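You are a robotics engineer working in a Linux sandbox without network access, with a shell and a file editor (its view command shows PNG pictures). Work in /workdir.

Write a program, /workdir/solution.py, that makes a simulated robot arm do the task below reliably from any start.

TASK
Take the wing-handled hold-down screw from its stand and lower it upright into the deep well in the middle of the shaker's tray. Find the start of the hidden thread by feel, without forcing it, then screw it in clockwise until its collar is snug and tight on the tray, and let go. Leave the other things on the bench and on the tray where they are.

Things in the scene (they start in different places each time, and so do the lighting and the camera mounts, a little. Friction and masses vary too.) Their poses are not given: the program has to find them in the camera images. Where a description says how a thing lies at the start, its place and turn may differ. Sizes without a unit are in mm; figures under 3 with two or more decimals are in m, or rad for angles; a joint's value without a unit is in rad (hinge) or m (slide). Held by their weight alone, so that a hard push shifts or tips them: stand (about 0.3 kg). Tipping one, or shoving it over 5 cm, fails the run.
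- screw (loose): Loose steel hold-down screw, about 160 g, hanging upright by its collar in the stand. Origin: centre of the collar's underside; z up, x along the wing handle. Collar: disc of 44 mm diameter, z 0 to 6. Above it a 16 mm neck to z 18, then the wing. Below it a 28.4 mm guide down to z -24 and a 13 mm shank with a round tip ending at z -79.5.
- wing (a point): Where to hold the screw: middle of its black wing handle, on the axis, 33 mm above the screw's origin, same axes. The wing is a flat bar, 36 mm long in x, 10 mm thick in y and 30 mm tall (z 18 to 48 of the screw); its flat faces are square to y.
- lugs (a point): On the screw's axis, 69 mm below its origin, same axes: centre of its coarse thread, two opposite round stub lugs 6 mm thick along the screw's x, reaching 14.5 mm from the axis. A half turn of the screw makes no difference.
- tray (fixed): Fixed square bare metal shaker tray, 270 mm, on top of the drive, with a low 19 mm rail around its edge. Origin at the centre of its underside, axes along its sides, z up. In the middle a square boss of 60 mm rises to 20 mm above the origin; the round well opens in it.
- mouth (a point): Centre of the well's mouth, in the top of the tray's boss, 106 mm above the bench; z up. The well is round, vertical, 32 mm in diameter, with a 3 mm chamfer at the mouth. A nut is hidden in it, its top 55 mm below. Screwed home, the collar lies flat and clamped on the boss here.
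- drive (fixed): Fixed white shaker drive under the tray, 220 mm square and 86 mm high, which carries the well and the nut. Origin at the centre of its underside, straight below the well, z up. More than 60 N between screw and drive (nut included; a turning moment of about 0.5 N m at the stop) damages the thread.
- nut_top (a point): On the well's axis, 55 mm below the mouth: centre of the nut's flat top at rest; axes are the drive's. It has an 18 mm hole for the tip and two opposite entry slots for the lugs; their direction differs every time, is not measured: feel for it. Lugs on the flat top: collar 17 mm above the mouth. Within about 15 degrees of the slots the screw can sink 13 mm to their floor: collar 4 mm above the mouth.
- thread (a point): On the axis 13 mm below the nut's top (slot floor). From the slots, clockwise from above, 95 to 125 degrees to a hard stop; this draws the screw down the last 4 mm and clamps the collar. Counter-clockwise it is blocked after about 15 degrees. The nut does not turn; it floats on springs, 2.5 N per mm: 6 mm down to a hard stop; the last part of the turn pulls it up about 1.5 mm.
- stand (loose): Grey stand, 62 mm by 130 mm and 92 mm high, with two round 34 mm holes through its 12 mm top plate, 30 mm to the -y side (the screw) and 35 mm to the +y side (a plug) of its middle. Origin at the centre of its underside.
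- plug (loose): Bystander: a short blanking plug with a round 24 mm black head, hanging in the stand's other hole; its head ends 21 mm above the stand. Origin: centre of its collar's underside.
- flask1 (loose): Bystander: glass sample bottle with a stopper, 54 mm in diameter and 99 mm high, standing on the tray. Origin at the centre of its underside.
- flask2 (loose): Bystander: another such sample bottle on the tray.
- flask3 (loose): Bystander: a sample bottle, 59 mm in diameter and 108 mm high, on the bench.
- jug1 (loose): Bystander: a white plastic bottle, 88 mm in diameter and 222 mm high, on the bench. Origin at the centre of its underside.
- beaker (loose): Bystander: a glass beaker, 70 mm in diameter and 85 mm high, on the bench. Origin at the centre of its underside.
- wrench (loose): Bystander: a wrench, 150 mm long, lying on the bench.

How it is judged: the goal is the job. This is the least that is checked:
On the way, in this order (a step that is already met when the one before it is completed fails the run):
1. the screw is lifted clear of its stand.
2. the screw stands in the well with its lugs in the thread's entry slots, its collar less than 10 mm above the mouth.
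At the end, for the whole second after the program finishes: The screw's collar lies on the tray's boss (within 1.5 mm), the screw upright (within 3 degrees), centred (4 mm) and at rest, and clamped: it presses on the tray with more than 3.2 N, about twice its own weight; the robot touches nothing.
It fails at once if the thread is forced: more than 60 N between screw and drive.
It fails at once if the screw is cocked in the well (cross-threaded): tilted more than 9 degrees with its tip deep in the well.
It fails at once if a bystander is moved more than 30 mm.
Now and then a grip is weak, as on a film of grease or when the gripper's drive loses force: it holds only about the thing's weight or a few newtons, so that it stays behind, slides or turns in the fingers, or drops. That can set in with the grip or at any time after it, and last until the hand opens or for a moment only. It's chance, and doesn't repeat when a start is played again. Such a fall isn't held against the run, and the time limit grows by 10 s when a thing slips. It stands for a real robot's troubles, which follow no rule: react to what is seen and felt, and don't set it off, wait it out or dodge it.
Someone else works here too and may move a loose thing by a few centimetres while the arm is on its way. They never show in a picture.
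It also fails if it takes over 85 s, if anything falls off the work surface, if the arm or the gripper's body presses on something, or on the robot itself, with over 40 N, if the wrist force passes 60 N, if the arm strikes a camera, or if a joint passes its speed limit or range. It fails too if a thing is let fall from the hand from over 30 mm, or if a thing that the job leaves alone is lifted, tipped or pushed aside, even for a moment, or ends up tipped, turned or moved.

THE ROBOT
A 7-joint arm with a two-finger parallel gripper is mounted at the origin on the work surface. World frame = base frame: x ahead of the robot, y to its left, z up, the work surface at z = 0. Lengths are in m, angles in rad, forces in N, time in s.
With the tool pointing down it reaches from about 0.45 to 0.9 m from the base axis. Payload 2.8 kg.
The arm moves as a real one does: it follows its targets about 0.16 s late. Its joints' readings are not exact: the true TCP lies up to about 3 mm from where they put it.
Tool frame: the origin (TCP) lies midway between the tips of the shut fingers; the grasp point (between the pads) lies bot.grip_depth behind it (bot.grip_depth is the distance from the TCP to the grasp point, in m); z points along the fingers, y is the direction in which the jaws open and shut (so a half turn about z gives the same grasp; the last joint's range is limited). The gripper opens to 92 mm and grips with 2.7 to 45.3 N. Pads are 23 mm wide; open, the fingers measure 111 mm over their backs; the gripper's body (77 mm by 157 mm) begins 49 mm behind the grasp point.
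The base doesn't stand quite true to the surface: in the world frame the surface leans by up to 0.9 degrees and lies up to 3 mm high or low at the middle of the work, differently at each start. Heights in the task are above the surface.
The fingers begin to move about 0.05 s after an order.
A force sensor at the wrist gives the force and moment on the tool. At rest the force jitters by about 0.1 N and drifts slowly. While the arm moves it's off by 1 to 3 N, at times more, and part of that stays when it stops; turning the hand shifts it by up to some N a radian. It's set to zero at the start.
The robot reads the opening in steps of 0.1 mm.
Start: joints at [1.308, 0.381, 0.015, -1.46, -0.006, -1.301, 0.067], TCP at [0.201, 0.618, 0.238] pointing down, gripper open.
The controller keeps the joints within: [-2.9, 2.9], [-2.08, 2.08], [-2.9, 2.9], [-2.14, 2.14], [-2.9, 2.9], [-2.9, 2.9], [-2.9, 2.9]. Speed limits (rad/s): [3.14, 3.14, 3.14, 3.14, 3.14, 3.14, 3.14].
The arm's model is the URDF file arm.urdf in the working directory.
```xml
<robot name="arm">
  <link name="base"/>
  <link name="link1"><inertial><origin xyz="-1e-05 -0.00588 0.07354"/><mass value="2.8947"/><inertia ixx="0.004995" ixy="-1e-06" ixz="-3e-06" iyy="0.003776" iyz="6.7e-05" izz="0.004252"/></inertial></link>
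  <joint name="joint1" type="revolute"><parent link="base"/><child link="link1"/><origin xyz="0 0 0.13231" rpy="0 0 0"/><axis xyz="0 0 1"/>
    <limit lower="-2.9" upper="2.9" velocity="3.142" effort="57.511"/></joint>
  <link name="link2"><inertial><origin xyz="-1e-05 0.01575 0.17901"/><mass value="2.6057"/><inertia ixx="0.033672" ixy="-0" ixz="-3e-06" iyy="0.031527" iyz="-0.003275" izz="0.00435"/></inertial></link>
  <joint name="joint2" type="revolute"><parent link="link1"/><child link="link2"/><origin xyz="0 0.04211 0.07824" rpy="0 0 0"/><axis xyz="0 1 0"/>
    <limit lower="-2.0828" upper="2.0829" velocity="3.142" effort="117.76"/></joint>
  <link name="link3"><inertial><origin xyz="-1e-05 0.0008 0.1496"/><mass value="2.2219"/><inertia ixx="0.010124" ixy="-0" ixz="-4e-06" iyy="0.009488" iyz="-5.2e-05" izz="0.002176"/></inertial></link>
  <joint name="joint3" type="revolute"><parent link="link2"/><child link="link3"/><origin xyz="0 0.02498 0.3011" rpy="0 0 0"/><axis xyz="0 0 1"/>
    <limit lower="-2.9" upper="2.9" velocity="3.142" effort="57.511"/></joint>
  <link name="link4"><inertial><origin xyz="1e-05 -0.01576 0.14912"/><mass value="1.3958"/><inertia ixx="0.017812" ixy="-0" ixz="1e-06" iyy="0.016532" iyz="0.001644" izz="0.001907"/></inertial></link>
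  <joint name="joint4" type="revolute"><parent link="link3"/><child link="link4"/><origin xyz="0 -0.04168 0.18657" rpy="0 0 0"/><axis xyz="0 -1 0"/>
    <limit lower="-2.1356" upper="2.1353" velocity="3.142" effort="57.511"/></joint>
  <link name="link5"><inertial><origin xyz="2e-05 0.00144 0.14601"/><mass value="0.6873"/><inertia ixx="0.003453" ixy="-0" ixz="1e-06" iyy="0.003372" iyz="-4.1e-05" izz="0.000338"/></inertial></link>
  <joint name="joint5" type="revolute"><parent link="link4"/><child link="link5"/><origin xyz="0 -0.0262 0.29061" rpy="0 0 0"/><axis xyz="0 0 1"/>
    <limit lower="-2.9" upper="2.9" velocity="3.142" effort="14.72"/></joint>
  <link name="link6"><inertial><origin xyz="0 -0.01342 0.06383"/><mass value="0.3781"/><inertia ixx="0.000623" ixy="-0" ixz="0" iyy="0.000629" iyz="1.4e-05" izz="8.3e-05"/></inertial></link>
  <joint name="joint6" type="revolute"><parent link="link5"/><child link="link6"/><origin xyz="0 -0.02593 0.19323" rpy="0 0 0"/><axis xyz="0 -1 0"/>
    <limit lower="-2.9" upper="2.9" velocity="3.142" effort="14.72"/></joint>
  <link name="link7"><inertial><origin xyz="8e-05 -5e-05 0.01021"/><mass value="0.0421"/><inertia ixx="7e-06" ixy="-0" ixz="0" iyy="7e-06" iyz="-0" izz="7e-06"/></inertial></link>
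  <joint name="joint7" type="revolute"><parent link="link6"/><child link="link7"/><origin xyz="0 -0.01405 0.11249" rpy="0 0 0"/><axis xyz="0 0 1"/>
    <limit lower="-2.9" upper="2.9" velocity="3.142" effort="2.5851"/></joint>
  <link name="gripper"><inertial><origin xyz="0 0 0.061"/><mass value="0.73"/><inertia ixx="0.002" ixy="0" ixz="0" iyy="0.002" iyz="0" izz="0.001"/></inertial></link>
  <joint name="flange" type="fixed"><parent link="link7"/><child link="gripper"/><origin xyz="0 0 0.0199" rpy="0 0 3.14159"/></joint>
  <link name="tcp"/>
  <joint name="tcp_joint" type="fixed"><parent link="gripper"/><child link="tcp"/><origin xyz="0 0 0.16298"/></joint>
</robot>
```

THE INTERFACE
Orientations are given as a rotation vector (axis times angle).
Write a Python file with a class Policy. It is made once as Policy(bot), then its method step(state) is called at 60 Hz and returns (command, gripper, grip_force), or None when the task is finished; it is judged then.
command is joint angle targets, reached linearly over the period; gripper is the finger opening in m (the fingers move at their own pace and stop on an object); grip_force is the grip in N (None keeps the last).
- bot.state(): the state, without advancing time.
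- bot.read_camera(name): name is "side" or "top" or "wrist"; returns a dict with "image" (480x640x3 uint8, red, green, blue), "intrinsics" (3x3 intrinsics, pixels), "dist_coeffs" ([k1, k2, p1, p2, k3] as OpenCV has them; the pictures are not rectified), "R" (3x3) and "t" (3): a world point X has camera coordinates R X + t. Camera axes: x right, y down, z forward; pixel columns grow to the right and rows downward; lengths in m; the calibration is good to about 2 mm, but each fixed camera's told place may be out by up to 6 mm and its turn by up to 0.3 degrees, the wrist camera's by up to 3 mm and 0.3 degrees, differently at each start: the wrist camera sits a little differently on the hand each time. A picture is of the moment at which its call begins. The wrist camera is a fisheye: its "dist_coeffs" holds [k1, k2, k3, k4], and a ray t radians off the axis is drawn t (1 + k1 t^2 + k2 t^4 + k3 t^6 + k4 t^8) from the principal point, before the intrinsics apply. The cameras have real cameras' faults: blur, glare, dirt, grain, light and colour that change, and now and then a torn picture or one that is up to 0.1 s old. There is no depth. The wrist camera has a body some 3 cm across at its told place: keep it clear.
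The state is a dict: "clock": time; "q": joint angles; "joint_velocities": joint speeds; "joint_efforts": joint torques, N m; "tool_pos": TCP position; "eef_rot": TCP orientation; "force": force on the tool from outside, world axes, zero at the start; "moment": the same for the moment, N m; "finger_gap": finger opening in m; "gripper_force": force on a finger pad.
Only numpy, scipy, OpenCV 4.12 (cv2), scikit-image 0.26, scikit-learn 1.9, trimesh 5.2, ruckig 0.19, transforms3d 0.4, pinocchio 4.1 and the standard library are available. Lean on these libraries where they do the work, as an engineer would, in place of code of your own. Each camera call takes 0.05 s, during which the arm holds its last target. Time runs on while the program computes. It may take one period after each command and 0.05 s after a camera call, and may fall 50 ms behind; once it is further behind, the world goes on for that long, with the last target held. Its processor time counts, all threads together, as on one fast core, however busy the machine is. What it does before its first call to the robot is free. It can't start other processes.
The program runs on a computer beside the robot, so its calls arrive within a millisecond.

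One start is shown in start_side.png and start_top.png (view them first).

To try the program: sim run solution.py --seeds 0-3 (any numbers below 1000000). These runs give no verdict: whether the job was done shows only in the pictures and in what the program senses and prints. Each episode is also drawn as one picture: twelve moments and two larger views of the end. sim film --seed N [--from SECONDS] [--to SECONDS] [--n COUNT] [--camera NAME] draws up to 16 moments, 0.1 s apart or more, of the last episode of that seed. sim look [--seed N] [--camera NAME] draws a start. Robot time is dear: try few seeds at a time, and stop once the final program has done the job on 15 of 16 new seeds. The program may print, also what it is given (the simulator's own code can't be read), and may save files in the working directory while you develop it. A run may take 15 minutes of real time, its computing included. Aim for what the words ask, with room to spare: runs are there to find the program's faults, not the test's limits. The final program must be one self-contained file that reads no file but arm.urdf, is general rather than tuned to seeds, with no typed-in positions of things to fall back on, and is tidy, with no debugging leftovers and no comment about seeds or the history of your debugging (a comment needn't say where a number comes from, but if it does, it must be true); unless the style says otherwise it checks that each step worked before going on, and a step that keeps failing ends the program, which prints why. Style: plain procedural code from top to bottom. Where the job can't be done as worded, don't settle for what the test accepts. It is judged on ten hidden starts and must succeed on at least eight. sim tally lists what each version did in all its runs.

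```bash
cd /workdir; ls -la; sim --help; nproc; python -V
```

View /workdir/start_side.png

View /workdir/start_top.png

```text
total 692
drwxr-xr-x  3 agent agent   4096 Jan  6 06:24 .
drwxr-xr-x 23 root  root    4096 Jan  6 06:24 ..
-rw-r--r--  1 agent agent   3458 Jan  1  1970 arm.urdf
drwxr-xr-x  2 agent agent   4096 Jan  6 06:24 pics
-rw-r--r--  1 agent agent 403267 Jan  1  1970 start_side.png
-rw-r--r--  1 agent agent 282728 Jan  1  1970 start_top.png
usage: sim [-h] {run,look,film,tally} ...

positional arguments:
  {run,look,film,tally}

options:
  -h, --help            show this help message and exit
4
Python 3.13.15
```

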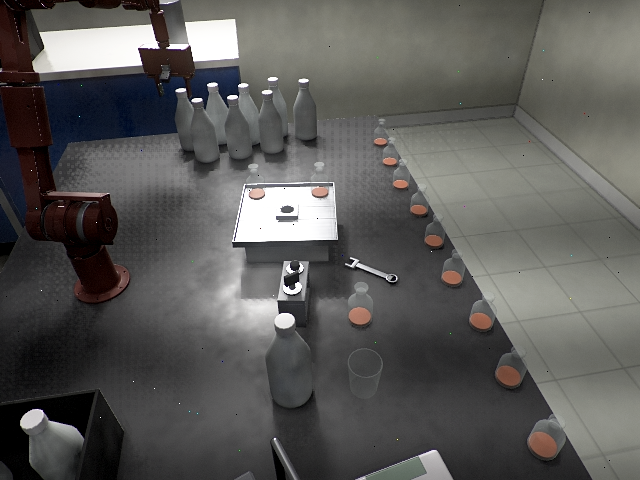

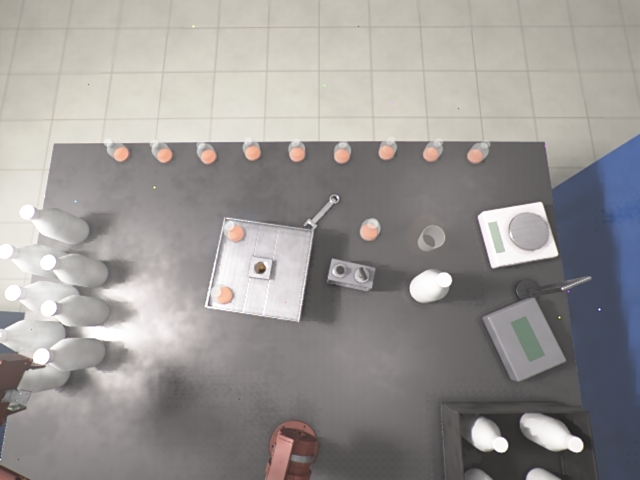

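```bash
cd /workdir; for c in run look film tally; do sim $c --help; done; for s in 1 2 3 4 5 6; do sim look --seed $s --camera top; done; sim look --seed 1 --camera wrist; ls pics
```

```text
usage: sim run [-h] [--seeds SEEDS] [--film] program

positional arguments:
  program

options:
  -h, --help     show this help message and exit
  --seeds SEEDS
  --film
usage: sim look [-h] [--seed SEED] [--camera CAMERA]

options:
  -h, --help       show this help message and exit
  --seed SEED
  --camera CAMERA
usage: sim film [-h] [--seed SEED] [--from START] [--to STOP] [--n N]
                [--camera CAMERA]

options:
  -h, --help       show this help message and exit
  --seed SEED
  --from START
  --to STOP
  --n N
  --camera CAMERA
usage: sim tally [-h] [program]

positional arguments:
  program

options:
  -h, --help  show this help message and exit
picture: /workdir/pics/look_1.png
picture: /workdir/pics/look_2.png
picture: /workdir/pics/look_3.png
picture: /workdir/pics/look_4.png
picture: /workdir/pics/look_5.png
picture: /workdir/pics/look_6.png
picture: /workdir/pics/look_7.png
look_1.png
look_2.png
look_3.png
look_4.png
look_5.png
look_6.png
look_7.png
```

```bash
cd /workdir; python -c "
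import cv2,numpy as np
ims=[cv2.imread(f'pics/look_{i}.png') for i in range(1,7)]
print(ims[0].shape)
cv2.imwrite('m.png',np.vstack([np.hstack(ims[i:i+3]) for i in (0,3)]))"
```

View /workdir/m.png

View /workdir/pics/look_7.png

```text
(480, 640, 3)
```

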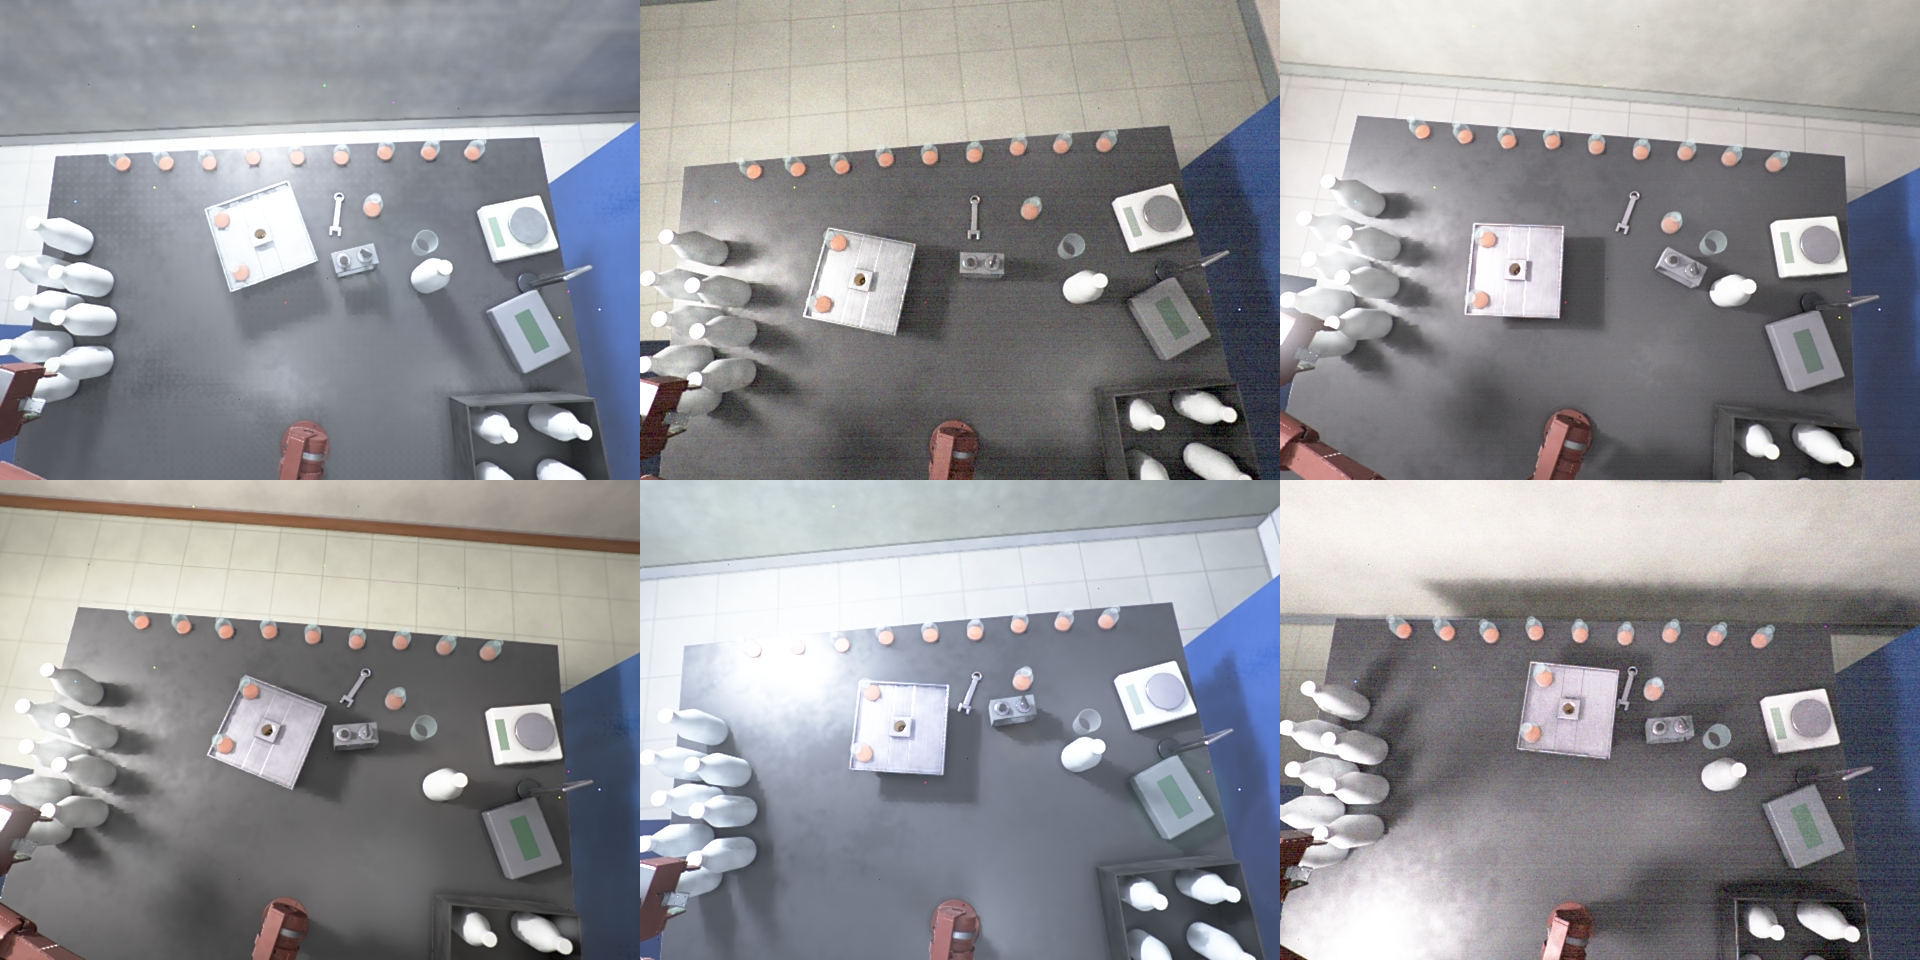

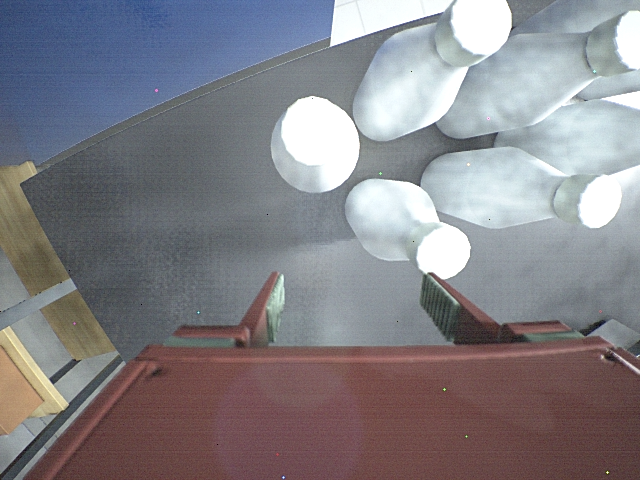

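```bash
cd /workdir; mkdir -p data; cat > probe0.py <<'E'
import numpy as np, pickle, time
class Policy:
    def __init__(s,bot):
        s.bot=bot
        st=bot.state(); print(st, bot.grip_depth, [a for a in dir(bot) if a[0]!='_'])
        d={n:bot.read_camera(n) for n in ('top','side','wrist')}
        for n in d: print(n,{k:v for k,v in d[n].items() if k!='image'}, -np.array(d[n]['R']).T@d[n]['t'])
        d['state']=st
        pickle.dump(d,open(f'data/start_{time.time_ns()}.pkl','wb'))
    def step(s,st): return None
E
sim run probe0.py --seeds 1; ls data pics
```

```text
seed 1: ran (1.45 s)
  peaks (forces smoothed over 0.04 s; joint_speed as a share of its limit): {'wrist_N': 0.24, 'joint_speed': 0.0}
  printed:
    {'clock': 0.0, 'q': array([ 1.31030345,  0.38371868,  0.017659  , -1.4600121 , -0.00316849,
           -1.2982775 ,  0.06843462]), 'joint_velocities': array([0.00140215, 0.00023897, 0.00285653, 0.00326445, 0.00371476,
           0.00190897, 0.00193769]), 'joint_efforts': array([-3.86613546e-01, -2.09702492e+01, -1.19578933e+00,  1.20237106e+01,
           -5.25183072e-01, -1.54536891e-01,  1.37916252e-02]), 'tool_pos': array([0.19759901, 0.62013542, 0.23640186]), 'eef_rot': array([-2.53730654, -1.84823636,  0.00401995]), 'force': array([0., 0., 0.]), 'moment': array([ 0.00492914, -0.01127764,  0.0033366 ]), 'gripper_force': 0.0, 'finger_gap': 0.09150900000000001} 0.0115 ['PlanningError', 'grip_depth', 'read_camera', 'state']
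    top {'intrinsics': array([[392.82,   0.  , 321.86],
           [  0.  , 392.22, 243.25],
           [  0.  ,   0.  ,   1.  ]]), 'dist_coeffs': array([-0.05363,  0.0599 ,  0.00045,  0.00134, -0.0205 ]), 'R': array([[-3.83214709e-02, -9.99227691e-01, -8.68828978e-03],
           [-9.73806521e-01,  3.92938508e-02, -2.23957257e-01],
           [ 2.24125689e-01, -1.21658241e-04, -9.74560240e-01]]), 't': array([-0.0417097 ,  0.58502063,  1.13284627])} [ 0.31419858 -0.06452738  1.23468416]
    side {'intrinsics': array([[461.06      ,   0.        , 322.1       ],
           [  0.        , 460.91333333, 239.18666667],
           [  0.        ,   0.        ,   1.        ]]), 'dist_coeffs': array([ 7.630e-03, -4.988e-02, -9.000e-05, -4.700e-04,  3.309e-02]), 'R': array([[ 0.98694727, -0.1574555 , -0.03380609],
           [-0.12878792, -0.64565052, -0.75269455],
           [ 0.09668898,  0.74722364, -0.65750138]]), 't': array([-0.57815718,  0.10369056,  1.20262274])} [ 0.46768437 -0.92271431  0.84922819]
    wrist {'intrinsics': array([[237.05,   0.  , 319.5 ],
           [  0.  , 237.6 , 239.5 ],
           [  0.  ,   0.  ,   1.  ]]), 'dist_coeffs': array([0.3497, 0.0012, 0.    , 0.    ]), 'R': array([[ 0.95181124, -0.3066753 , -0.00237337],
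           [-0.29356511, -0.91330656,  0.28229535],
           [-0.08874062, -0.26799514, -0.95932461]]), 't': array([0.02518915, 0.59050708, 0.56855423])} [0.19983082 0.69940865 0.37879044]
1 run
data:
start_1799216743339870626.pkl

pics:
look_1.png
look_2.png
look_3.png
look_4.png
look_5.png
look_6.png
look_7.png
```

```bash
cd /workdir; sed -i '/print/d' probe0.py; sed -i 's/        d={n:bot/        st=bot.state()\n        d={n:bot/' probe0.py; cat probe0.py; sim run probe0.py --seeds 2-16 | grep -c ran; cd data; i=1; for f in $(ls start_*); do mv $f s$(printf %02d $i).pkl; i=$((i+1)); done; ls; cd ..
cat > v1.py <<'E'
import pickle,glob,cv2,numpy as np
from scipy.spatial.transform import Rotation as Ro
def ortho(c,z,x0,x1,y0,y1,res):
    xs=np.arange(x1,x0,-res); ys=np.arange(y1,y0,-res)
    X,Y=np.meshgrid(xs,ys,indexing='ij')
    P=np.stack([X,Y,np.full_like(X,z)],-1).reshape(-1,3)
    uv=cv2.projectPoints(P,cv2.Rodrigues(c['R'])[0],c['t'],c['intrinsics'],c['dist_coeffs'])[0].reshape(*X.shape,2).astype('f4')
    return cv2.remap(c['image'],uv,None,cv2.INTER_CUBIC)[...,::-1]
o=[];o2=[]
for f in sorted(glob.glob('data/s*.pkl')):
    d=pickle.load(open(f,'rb'))
    o.append(ortho(d['top'],.1,.35,.85,-.5,.45,.002));o2.append(ortho(d['side'],.1,.35,.85,-.5,.45,.002))
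    s=d['state'];R=Ro.from_rotvec(s['eef_rot']).as_matrix();w=d['wrist']
    print(R.T@(-w['R'].T@w['t']-s['tool_pos']),Ro.from_matrix(R.T@w['R'].T).as_euler('xyz',degrees=True),w['intrinsics'][0],w['dist_coeffs'],s['q'].round(4))
cv2.imwrite('m.png',np.vstack([np.hstack(o[i:i+4]) for i in range(0,16,4)]))
cv2.imwrite('m2.png',np.vstack([np.hstack(o2[i:i+4]) for i in range(0,16,4)]))
E
python v1.py
```

View /workdir/m.png

View /workdir/m2.png

```text
import numpy as np, pickle, time
class Policy:
    def __init__(s,bot):
        s.bot=bot
        st=bot.state()
        d={n:bot.read_camera(n) for n in ('top','side','wrist')}
        d['state']=st
        pickle.dump(d,open(f'data/start_{time.time_ns()}.pkl','wb'))
    def step(s,st): return None
15
s01.pkl
s02.pkl
s03.pkl
s04.pkl
s05.pkl
s06.pkl
s07.pkl
s08.pkl
s09.pkl
s10.pkl
s11.pkl
s12.pkl
s13.pkl
s14.pkl
s15.pkl
s16.pkl
[ 0.07605245 -0.02268897 -0.14235508] [-1.63629319e+01  6.60820575e-02  9.00000406e+01] [237.05   0.   319.5 ] [0.3497 0.0012 0.     0.    ] [ 1.3103  0.3837  0.0177 -1.46   -0.0032 -1.2983  0.0684]
[ 0.0760574  -0.0226632  -0.14235997] [-1.63627875e+01  6.95780054e-02  8.99987556e+01] [237.05   0.   319.5 ] [0.3497 0.0012 0.     0.    ] [ 1.3066  0.3837  0.0176 -1.46   -0.0058 -1.3008  0.0678]
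[ 0.07604783 -0.022644   -0.14236233] [-1.63617039e+01  6.70817561e-02  9.00043147e+01] [237.05   0.   319.5 ] [0.3497 0.0012 0.     0.    ] [ 1.3103  0.3809  0.0177 -1.46   -0.0031 -1.2983  0.0682]
[ 0.07607676 -0.02265571 -0.14236964] [-1.63592965e+01  6.74254565e-02  9.00045663e+01] [237.05   0.   319.5 ] [0.3497 0.0012 0.     0.    ] [ 1.3103  0.3809  0.0177 -1.46   -0.003  -1.3009  0.0683]
[ 0.07605002 -0.02264266 -0.1423527 ] [-1.63648921e+01  6.55614414e-02  9.00036920e+01] [237.05   0.   319.5 ] [0.3497 0.0012 0.     0.    ] [ 1.307   0.3837  0.0177 -1.46   -0.0031 -1.3008  0.0682]
[ 0.07604639 -0.02265266 -0.14233099] [-1.63662550e+01  6.61534380e-02  9.00028335e+01] [237.05   0.   319.5 ] [0.3497 0.0012 0.     0.    ] [ 1.3103  0.3809  0.0177 -1.4625 -0.0059 -1.2983  0.0686]
[ 0.07607304 -0.02268449 -0.14239507] [-1.63580034e+01  6.65152732e-02  8.99992750e+01] [237.05   0.   319.5 ] [0.3497 0.0012 0.     0.    ] [ 1.3066  0.3837  0.0177 -1.46   -0.0031 -1.3009  0.0681]
[ 0.07605538 -0.02268157 -0.14233247] [-1.63656513e+01  6.85511260e-02  8.99979931e+01] [237.05   0.   319.5 ] [0.3497 0.0012 0.     0.    ] [ 1.3103  0.3837  0.0177 -1.46   -0.003  -1.2983  0.0683]
[ 0.07604077 -0.02262811 -0.14230065] [-1.63672292e+01  6.57885794e-02  9.00048007e+01] [237.05   0.   319.5 ] [0.3497 0.0012 0.     0.    ] [ 1.3104  0.3809  0.0178 -1.4599 -0.0031 -1.2983  0.0683]
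[ 0.07605277 -0.02267659 -0.14237576] [-1.63592147e+01  6.58945593e-02  9.00013210e+01] [237.05   0.   319.5 ] [0.3497 0.0012 0.     0.    ] [ 1.3104  0.3838  0.0177 -1.46   -0.0059 -1.2983  0.0686]
[ 0.07606724 -0.02266746 -0.14238151] [-1.63606619e+01  6.69650508e-02  9.00006448e+01] [237.05   0.   319.5 ] [0.3497 0.0012 0.     0.    ] [ 1.3066  0.3837  0.0176 -1.4627 -0.0031 -1.3008  0.0678]
[ 0.07604462 -0.02267412 -0.14232775] [-1.63633147e+01  6.77702299e-02  9.00002162e+01] [237.05   0.   319.5 ] [0.3497 0.0012 0.     0.    ] [ 1.3103  0.3837  0.0177 -1.4625 -0.0058 -1.2983  0.0687]
[ 0.07605904 -0.02266399 -0.14236915] [-1.63622897e+01  6.83606704e-02  8.99972320e+01] [237.05   0.   319.5 ] [0.3497 0.0012 0.     0.    ] [ 1.3066  0.3837  0.0176 -1.46   -0.0058 -1.3008  0.0678]
[ 0.07605575 -0.0227186  -0.1423636 ] [-1.63624680e+01  6.99903285e-02  8.99938371e+01] [237.05   0.   319.5 ] [0.3497 0.0012 0.     0.    ] [ 1.3065  0.3837  0.0176 -1.46   -0.003  -1.3008  0.0678]
[ 0.07605587 -0.02270599 -0.14235438] [-1.63644040e+01  6.60510106e-02  8.99976292e+01] [237.05   0.   319.5 ] [0.3497 0.0012 0.     0.    ] [ 1.3069  0.3837  0.0177 -1.46   -0.0031 -1.3008  0.0683]
[ 0.07605875 -0.02265304 -0.1423987 ] [-1.63591242e+01  6.85212995e-02  9.00006563e+01] [237.05   0.   319.5 ] [0.3497 0.0012 0.     0.    ] [ 1.308   0.3809  0.0177 -1.46   -0.0058 -1.2983  0.0682]
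```

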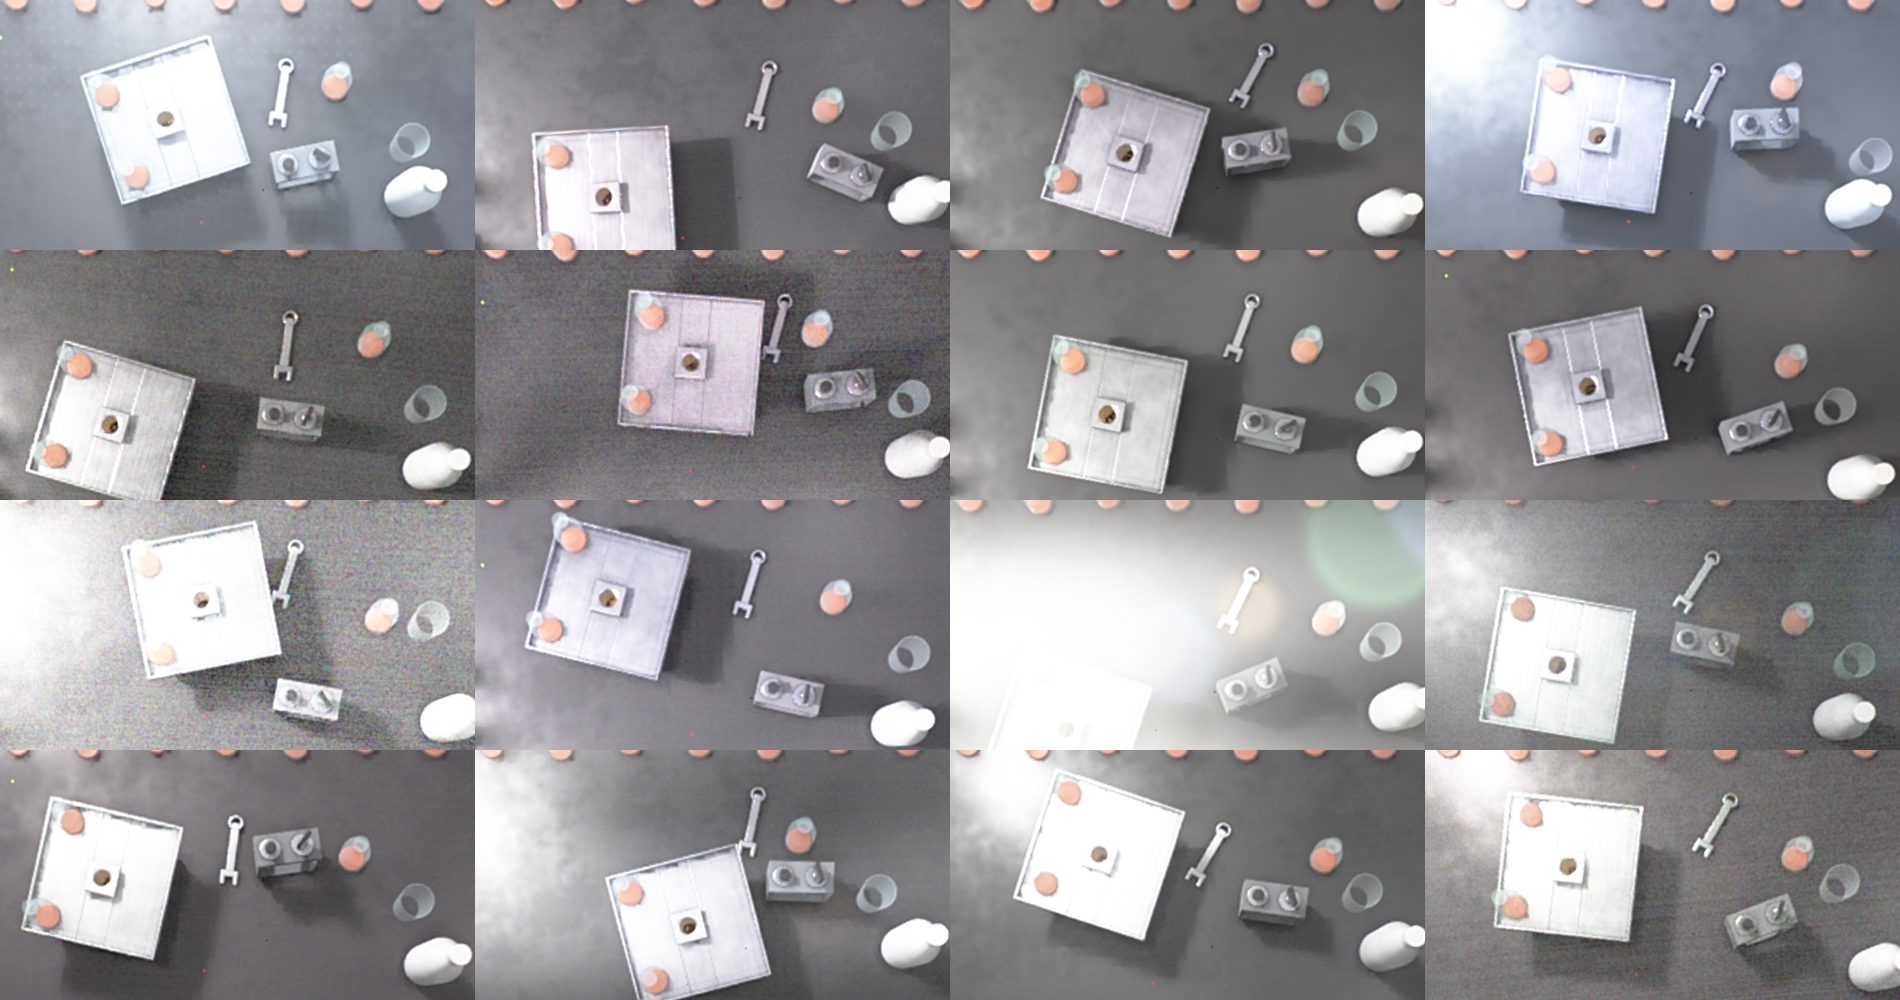

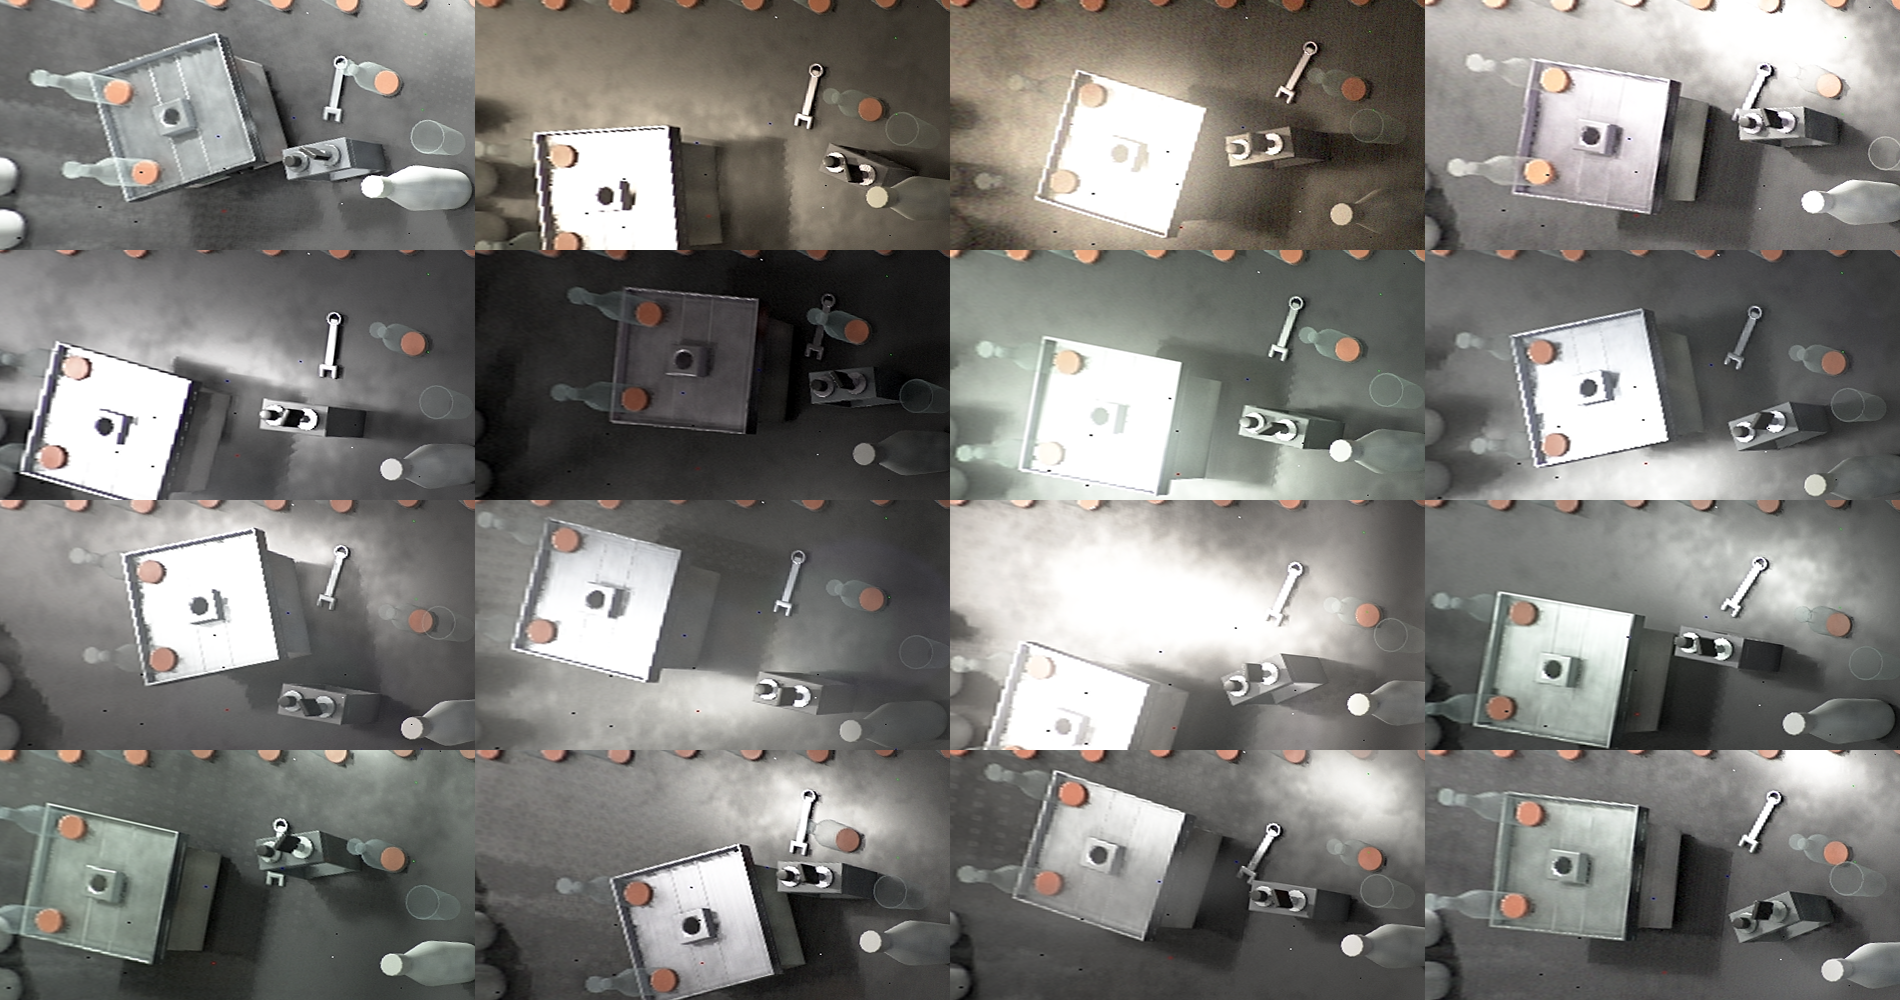

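```bash
cd /workdir; cat > vis.py <<'E'
import cv2, numpy as np
from scipy import fft
cv2.setNumThreads(1)

def project(view, points):
    cam = np.asarray(points, float) @ view["R"].T + view["t"]
    flat = cam.reshape(-1, 1, 3)
    zero = np.zeros(3)
    if len(view["dist_coeffs"]) == 4:
        uv = cv2.fisheye.projectPoints(flat, zero, zero, view["intrinsics"], view["dist_coeffs"])[0]
    else:
        uv = cv2.projectPoints(flat, zero, zero, view["intrinsics"], view["dist_coeffs"])[0]
    return uv.reshape(cam.shape[:-1] + (2,))

def plan_view(view, z, corner, shape, cell):
    step = 8
    i, j = [(np.arange(n // step) + 0.5) * step - 0.5 for n in shape]
    x, y = np.meshgrid(corner[0] + i * cell, corner[1] + j * cell, indexing="ij")
    uv = project(view, np.dstack([x, y, np.full_like(x, z)])).astype(np.float32)
    uv = cv2.resize(uv, shape[::-1], interpolation=cv2.INTER_LINEAR)
    return cv2.remap(view["grey"], uv, None, cv2.INTER_LINEAR, borderMode=cv2.BORDER_REPLICATE)

def edge_field(plan):
    plan = cv2.GaussianBlur(plan, (0, 0), 0.8)
    g = cv2.Sobel(plan, cv2.CV_32F, 0, 1) + 1j * cv2.Sobel(plan, cv2.CV_32F, 1, 0)
    size = np.abs(g)
    floor = max(3 * np.median(size), 8.0)
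    return (g * g / (size * size + floor * floor)).astype(np.complex64)

def circle(centre, r, n=40):
    normal = np.exp(2j * np.pi * np.arange(n) / n)
    return centre + r * normal, normal

def rectangle(a, b, n=20):
    s = (np.arange(n) + 0.5) / n - 0.5
    p = np.concatenate([a / 2 + 1j * b * s, -a / 2 + 1j * b * s, a * s + 0.5j * b, a * s - 0.5j * b])
    return p, np.repeat([1, -1, 1j, -1j], n)

def match(views, outline, corner, shape, cell, yaws, blur):
    spectra = []
    for z, _, _, _ in outline:
        field = sum(edge_field(plan_view(v, z, corner, shape, cell)) for v in views) / len(views)
        field = cv2.GaussianBlur(field.real, (0, 0), blur) + 1j * cv2.GaussianBlur(field.imag, (0, 0), blur)
        spectra.append(fft.fft2(field))
    best = (-1,)
    for yaw in yaws:
        turn = np.exp(1j * yaw)
        total = 0
        for spectrum, (_, weight, p, normal) in zip(spectra, outline):
            t = np.zeros(shape, np.complex64)
            q = p * turn / cell
            np.add.at(t, (np.rint(q.real).astype(int), np.rint(q.imag).astype(int)), (normal * turn) ** 2 * weight / len(p))
            total = total + spectrum * fft.fft2(t).conj()
        score = fft.ifft2(total).real
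        i = np.unravel_index(score.argmax(), shape)
        if score[i] > best[0]:
            best = (score[i], corner + cell * np.array(i), yaw, score)
    return best
def join(*parts): return [np.concatenate(x) for x in zip(*parts)]
def prep(v):
    v['grey']=cv2.medianBlur(cv2.cvtColor(v['image'],cv2.COLOR_RGB2GRAY),1).astype('f4'); return v
TRAY=[(0.106,1,*join(rectangle(.266,.266,40),rectangle(.06,.06,8),circle(0,.018,40)))]
STAND=[(0.095,1,*join(rectangle(.062,.130,16),circle(-.03j,.022,32),circle(.035j,.021,32)))]
E
cat > v2.py <<'E'
from vis import *
import pickle,glob,time
o=[]
for f in sorted(glob.glob('data/s??.pkl')):
    d=pickle.load(open(f,'rb'));vs=[prep(d['top']),prep(d['side'])]
    c=np.array([.2,-.56]);sh=(240,384);cell=.003
    t=time.time()
    a=match(vs,TRAY,c,sh,cell,np.radians(np.arange(-45,45,3)),1.)
    b=match(vs,STAND,c,sh,cell,np.radians(np.arange(-180,180,6)),.8)
    def second(r):
        s=r[3].copy();i=np.unravel_index(s.argmax(),sh);s[max(i[0]-8,0):i[0]+8,max(i[1]-8,0):i[1]+8]=0;return s.max()
    print(f,'%.2f %.2f'%(a[0],second(a)),a[1].round(3),np.degrees(a[2]).round(),'| %.2f %.2f'%(b[0],second(b)),b[1].round(3),np.degrees(b[2]).round(),round(time.time()-t,2))
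    im=cv2.cvtColor(plan_view(vs[0],.1,c,sh,cell).astype('u1'),cv2.COLOR_GRAY2BGR)
    for r,m in((a,TRAY),(b,STAND)):
        p=m[0][2]*np.exp(1j*r[2])+complex(*(r[1]-c))
        im[np.rint(p.real/cell).astype(int),np.rint(p.imag/cell).astype(int)]=(0,0,255)
    o.append(im[::-1,::-1])
cv2.imwrite('m.png',np.vstack([np.hstack(o[i:i+4]) for i in range(0,16,4)]))
E
python v2.py
```

View /workdir/m.png

```text
data/s01.pkl 0.47 0.31 [0.611 0.115] 18.0 | 0.35 0.26 [ 0.53  -0.161] -168.0 0.28
data/s02.pkl 0.61 0.28 [0.458 0.184] 3.0 | 0.38 0.21 [ 0.512 -0.299] -24.0 0.19
data/s03.pkl 0.65 0.29 [0.545 0.1  ] -18.0 | 0.50 0.24 [ 0.557 -0.161] 6.0 0.19
data/s04.pkl 0.66 0.28 [0.578 0.106] -9.0 | 0.38 0.25 [ 0.605 -0.23 ] 0.0 0.2
data/s05.pkl 0.69 0.28 [0.497 0.229] -15.0 | 0.45 0.23 [ 0.518 -0.131] -6.0 0.19
data/s06.pkl 0.63 0.25 [0.626 0.022] -6.0 | 0.37 0.21 [ 0.581 -0.281] 6.0 0.18
data/s07.pkl 0.61 0.27 [0.521 0.136] -12.0 | 0.48 0.25 [ 0.5   -0.191] -12.0 0.19
data/s08.pkl 0.68 0.26 [0.575 0.118] 12.0 | 0.43 0.32 [ 0.5   -0.218] 18.0 0.21
data/s09.pkl 0.54 0.20 [0.638 0.043] 12.0 | 0.37 0.22 [ 0.446 -0.167] -12.0 0.19
data/s10.pkl 0.60 0.32 [0.653 0.19 ] -15.0 | 0.38 0.24 [ 0.464 -0.173] -12.0 0.21
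data/s11.pkl 0.40 0.16 [0.395 0.214] -18.0 | 0.38 0.18 [ 0.488 -0.155] 24.0 0.2
data/s12.pkl 0.67 0.26 [0.515 0.184] -9.0 | 0.37 0.27 [ 0.563 -0.11 ] -12.0 0.19
data/s13.pkl 0.68 0.30 [0.587 0.244] -12.0 | 0.35 0.23 [ 0.659 -0.122] 6.0 0.2
data/s14.pkl 0.61 0.26 [0.497 0.013] 15.0 | 0.38 0.27 [0.494 0.058] -168.0 0.19
data/s15.pkl 0.68 0.30 [0.638 0.145] -18.0 | 0.44 0.27 [ 0.557 -0.197] -6.0 0.21
data/s16.pkl 0.66 0.28 [0.617 0.163] -6.0 | 0.30 0.20 [ 0.512 -0.224] 24.0 0.2
```

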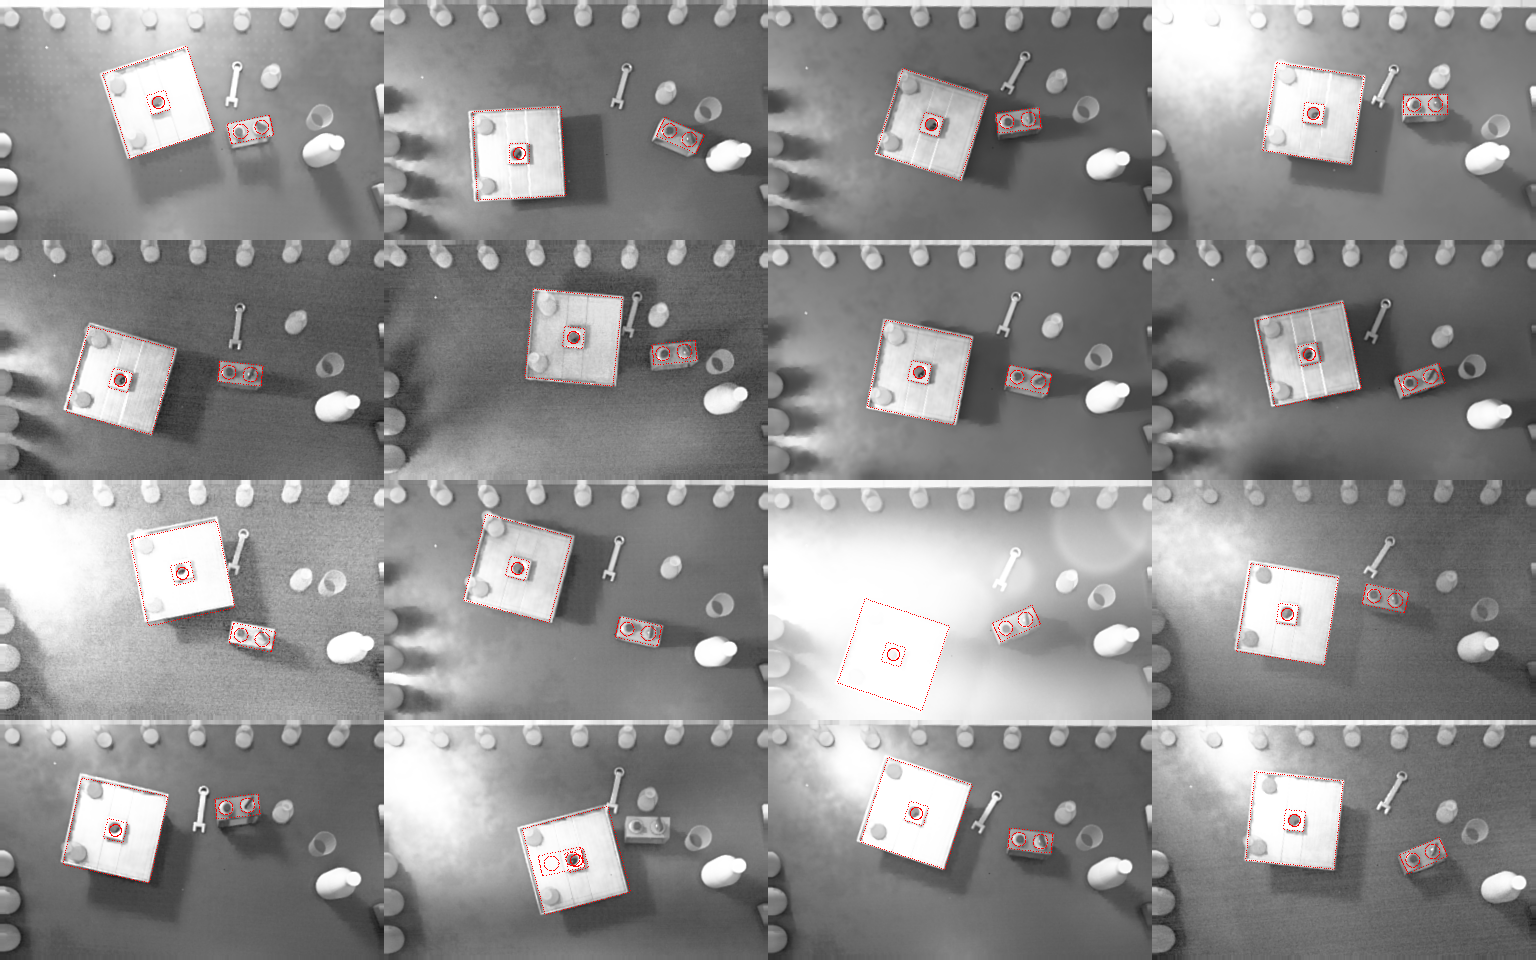

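```bash
cd /workdir; cat > mot.py <<'E'
import numpy as np, pinocchio as pin, ruckig
from types import SimpleNamespace
DT=1/60
MODEL = pin.buildModelFromUrdf("arm.urdf"); DATA = MODEL.createData(); TCP = MODEL.getFrameId("tcp")
def down(yaw):
    c,s=np.cos(yaw),np.sin(yaw)
    return np.array([[c,s,0],[s,-c,0],[0,0,-1.]])
def ik(q,pose):
    q=q.copy()
    for _ in range(3):
        J=pin.computeFrameJacobian(MODEL,DATA,q,TCP,pin.LOCAL_WORLD_ALIGNED)
        M=pin.updateFramePlacement(MODEL,DATA,TCP)
        e=np.r_[pose[:3]-M.translation,pin.log3(down(pose[3])@M.rotation.T)]
        use=[0,1,3,4,5,6]
        q[use]+=np.linalg.solve(J[:,use],e)
    return q
def tick(r):
    r.q=ik(r.q,r.pose)
    r.state=yield r.q,r.gap,r.grip
def wait(r,t):
    for _ in range(round(t/DT)): yield from tick(r)
def move(r,goal,v=.4,w=1.8):
    inp=ruckig.InputParameter(4);inp.current_position=list(r.pose);inp.target_position=list(goal)
    inp.max_velocity=[v]*3+[w];inp.max_acceleration=[1.]*3+[5];inp.max_jerk=[6.]*3+[30]
    inp.synchronization=ruckig.Synchronization.Phase
    tr=ruckig.Trajectory(4);ruckig.Ruckig(4).calculate(inp,tr)
    for t in np.arange(DT,tr.duration+DT,DT):
        r.pose=np.array(tr.at_time(min(t,tr.duration))[0]);yield from tick(r)
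E
cat > body1.py <<'E'
import pickle,time
def job(r):
    bot=r.bot;st=r.state;r.q=st['q'].copy()
    R=pin.exp3(st['eef_rot']);r.pose=np.r_[st['tool_pos'],np.arctan2(R[1,0],R[0,0])]
    vs=[prep(bot.read_camera(n)) for n in('top','side')]
    c=np.array([.2,-.56]);sh=(240,384);cell=.003
    a=match(vs,TRAY,c,sh,cell,np.radians(np.arange(-45,45,3)),1.)
    b=match(vs,STAND,c,sh,cell,np.radians(np.arange(-90,90,6)),.8)
    well=a[1];s=complex(*b[1])-.03j*np.exp(1j*b[2]);s=np.array([s.real,s.imag])
    print(well,s,b[2]);r.out.update(well=well,screw=s,syaw=b[2],tyaw=a[2],views=[])
    def snap(tag):
        yield from wait(r,.45)
        v=bot.read_camera('wrist');v['tag']=tag;v['state']=bot.state();v['pose']=r.pose.copy();r.out['views'].append(v)
    yield from move(r,r.pose+[0,0,.06,0])
    yield from move(r,[*well,.30,1.57])
    for z,yaw in((.16,1.57),(.16,0),(.16,-1.57)):
        yield from move(r,[*well,z,yaw]);yield from snap('well')
    yield from move(r,[*well,.25,-1.57])
    yield from move(r,[*s,.25,-1.57]);yield from snap('stand')
    r.gap=.05
    for z,yaw in((.175,-1.57),(.175,0),(.175,1.57)):
        yield from move(r,[*s,z,yaw]);yield from snap('stand')
    r.gap=0;yield from wait(r,.5);yield from snap('shut')
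class Policy:
    def __init__(s,bot):
        s.r=SimpleNamespace(bot=bot,gap=.092,grip=30,out={'log':[]});s.g=None
    def step(s,st):
        try:
            if s.g is None: s.r.state=st;s.g=job(s.r);o=next(s.g)
            else: o=s.g.send(st)
            s.r.out['log'].append((st,s.r.pose.copy(),o));return o
        except StopIteration:
            pickle.dump(s.r.out,open(f'data/p_{time.time_ns()}.pkl','wb'))
E
cat vis.py mot.py body1.py > probe1.py; time sim run probe1.py --seeds 1-4
cat > v3.py <<'E'
import pickle,glob,cv2,numpy as np
rows=[]
for f in sorted(glob.glob('data/p_*'))[:4]:
    d=pickle.load(open(f,'rb'))
    rows.append(np.hstack([cv2.resize(v['image'][90:330,220:520,::-1],None,fx=1,fy=1) for v in d['views'][:3]+d['views'][4:]]))
cv2.imwrite('m.png',np.vstack(rows))
E
python v3.py
```

View /workdir/m.png

```text
seed 1: ran (17.85 s)
  peaks (forces smoothed over 0.04 s; joint_speed as a share of its limit): {'wrist_N': 1.62, 'joint_speed': 0.58}
  printed:
    [0.611 0.115] [ 0.53623735 -0.19034443] 0.20943951023931956
seed 2: ran (17.78 s)
  peaks (forces smoothed over 0.04 s; joint_speed as a share of its limit): {'wrist_N': 1.81, 'joint_speed': 0.58}
  printed:
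    [0.497 0.229] [ 0.51486415 -0.16083566] -0.10471975511965978
seed 3: ran (18.2 s)
  peaks (forces smoothed over 0.04 s; joint_speed as a share of its limit): {'wrist_N': 1.25, 'joint_speed': 0.58}
  printed:
    [0.458 0.184] [ 0.4997979  -0.32640636] -0.4188790204786391
seed 4: ran (17.87 s)
  peaks (forces smoothed over 0.04 s; joint_speed as a share of its limit): {'wrist_N': 1.78, 'joint_speed': 0.58}
  printed:
    [0.545 0.1  ] [ 0.56013585 -0.19083566] 0.10471975511965978
seed 1 drawn, picture: /workdir/pics/film_20_1.png
seed 2 drawn, picture: /workdir/pics/film_20_2.png
seed 3 drawn, picture: /workdir/pics/film_20_3.png
seed 4 drawn, picture: /workdir/pics/film_20_4.png
4 run

real	0m55.303s
user	0m0.059s
sys	0m0.022s
```

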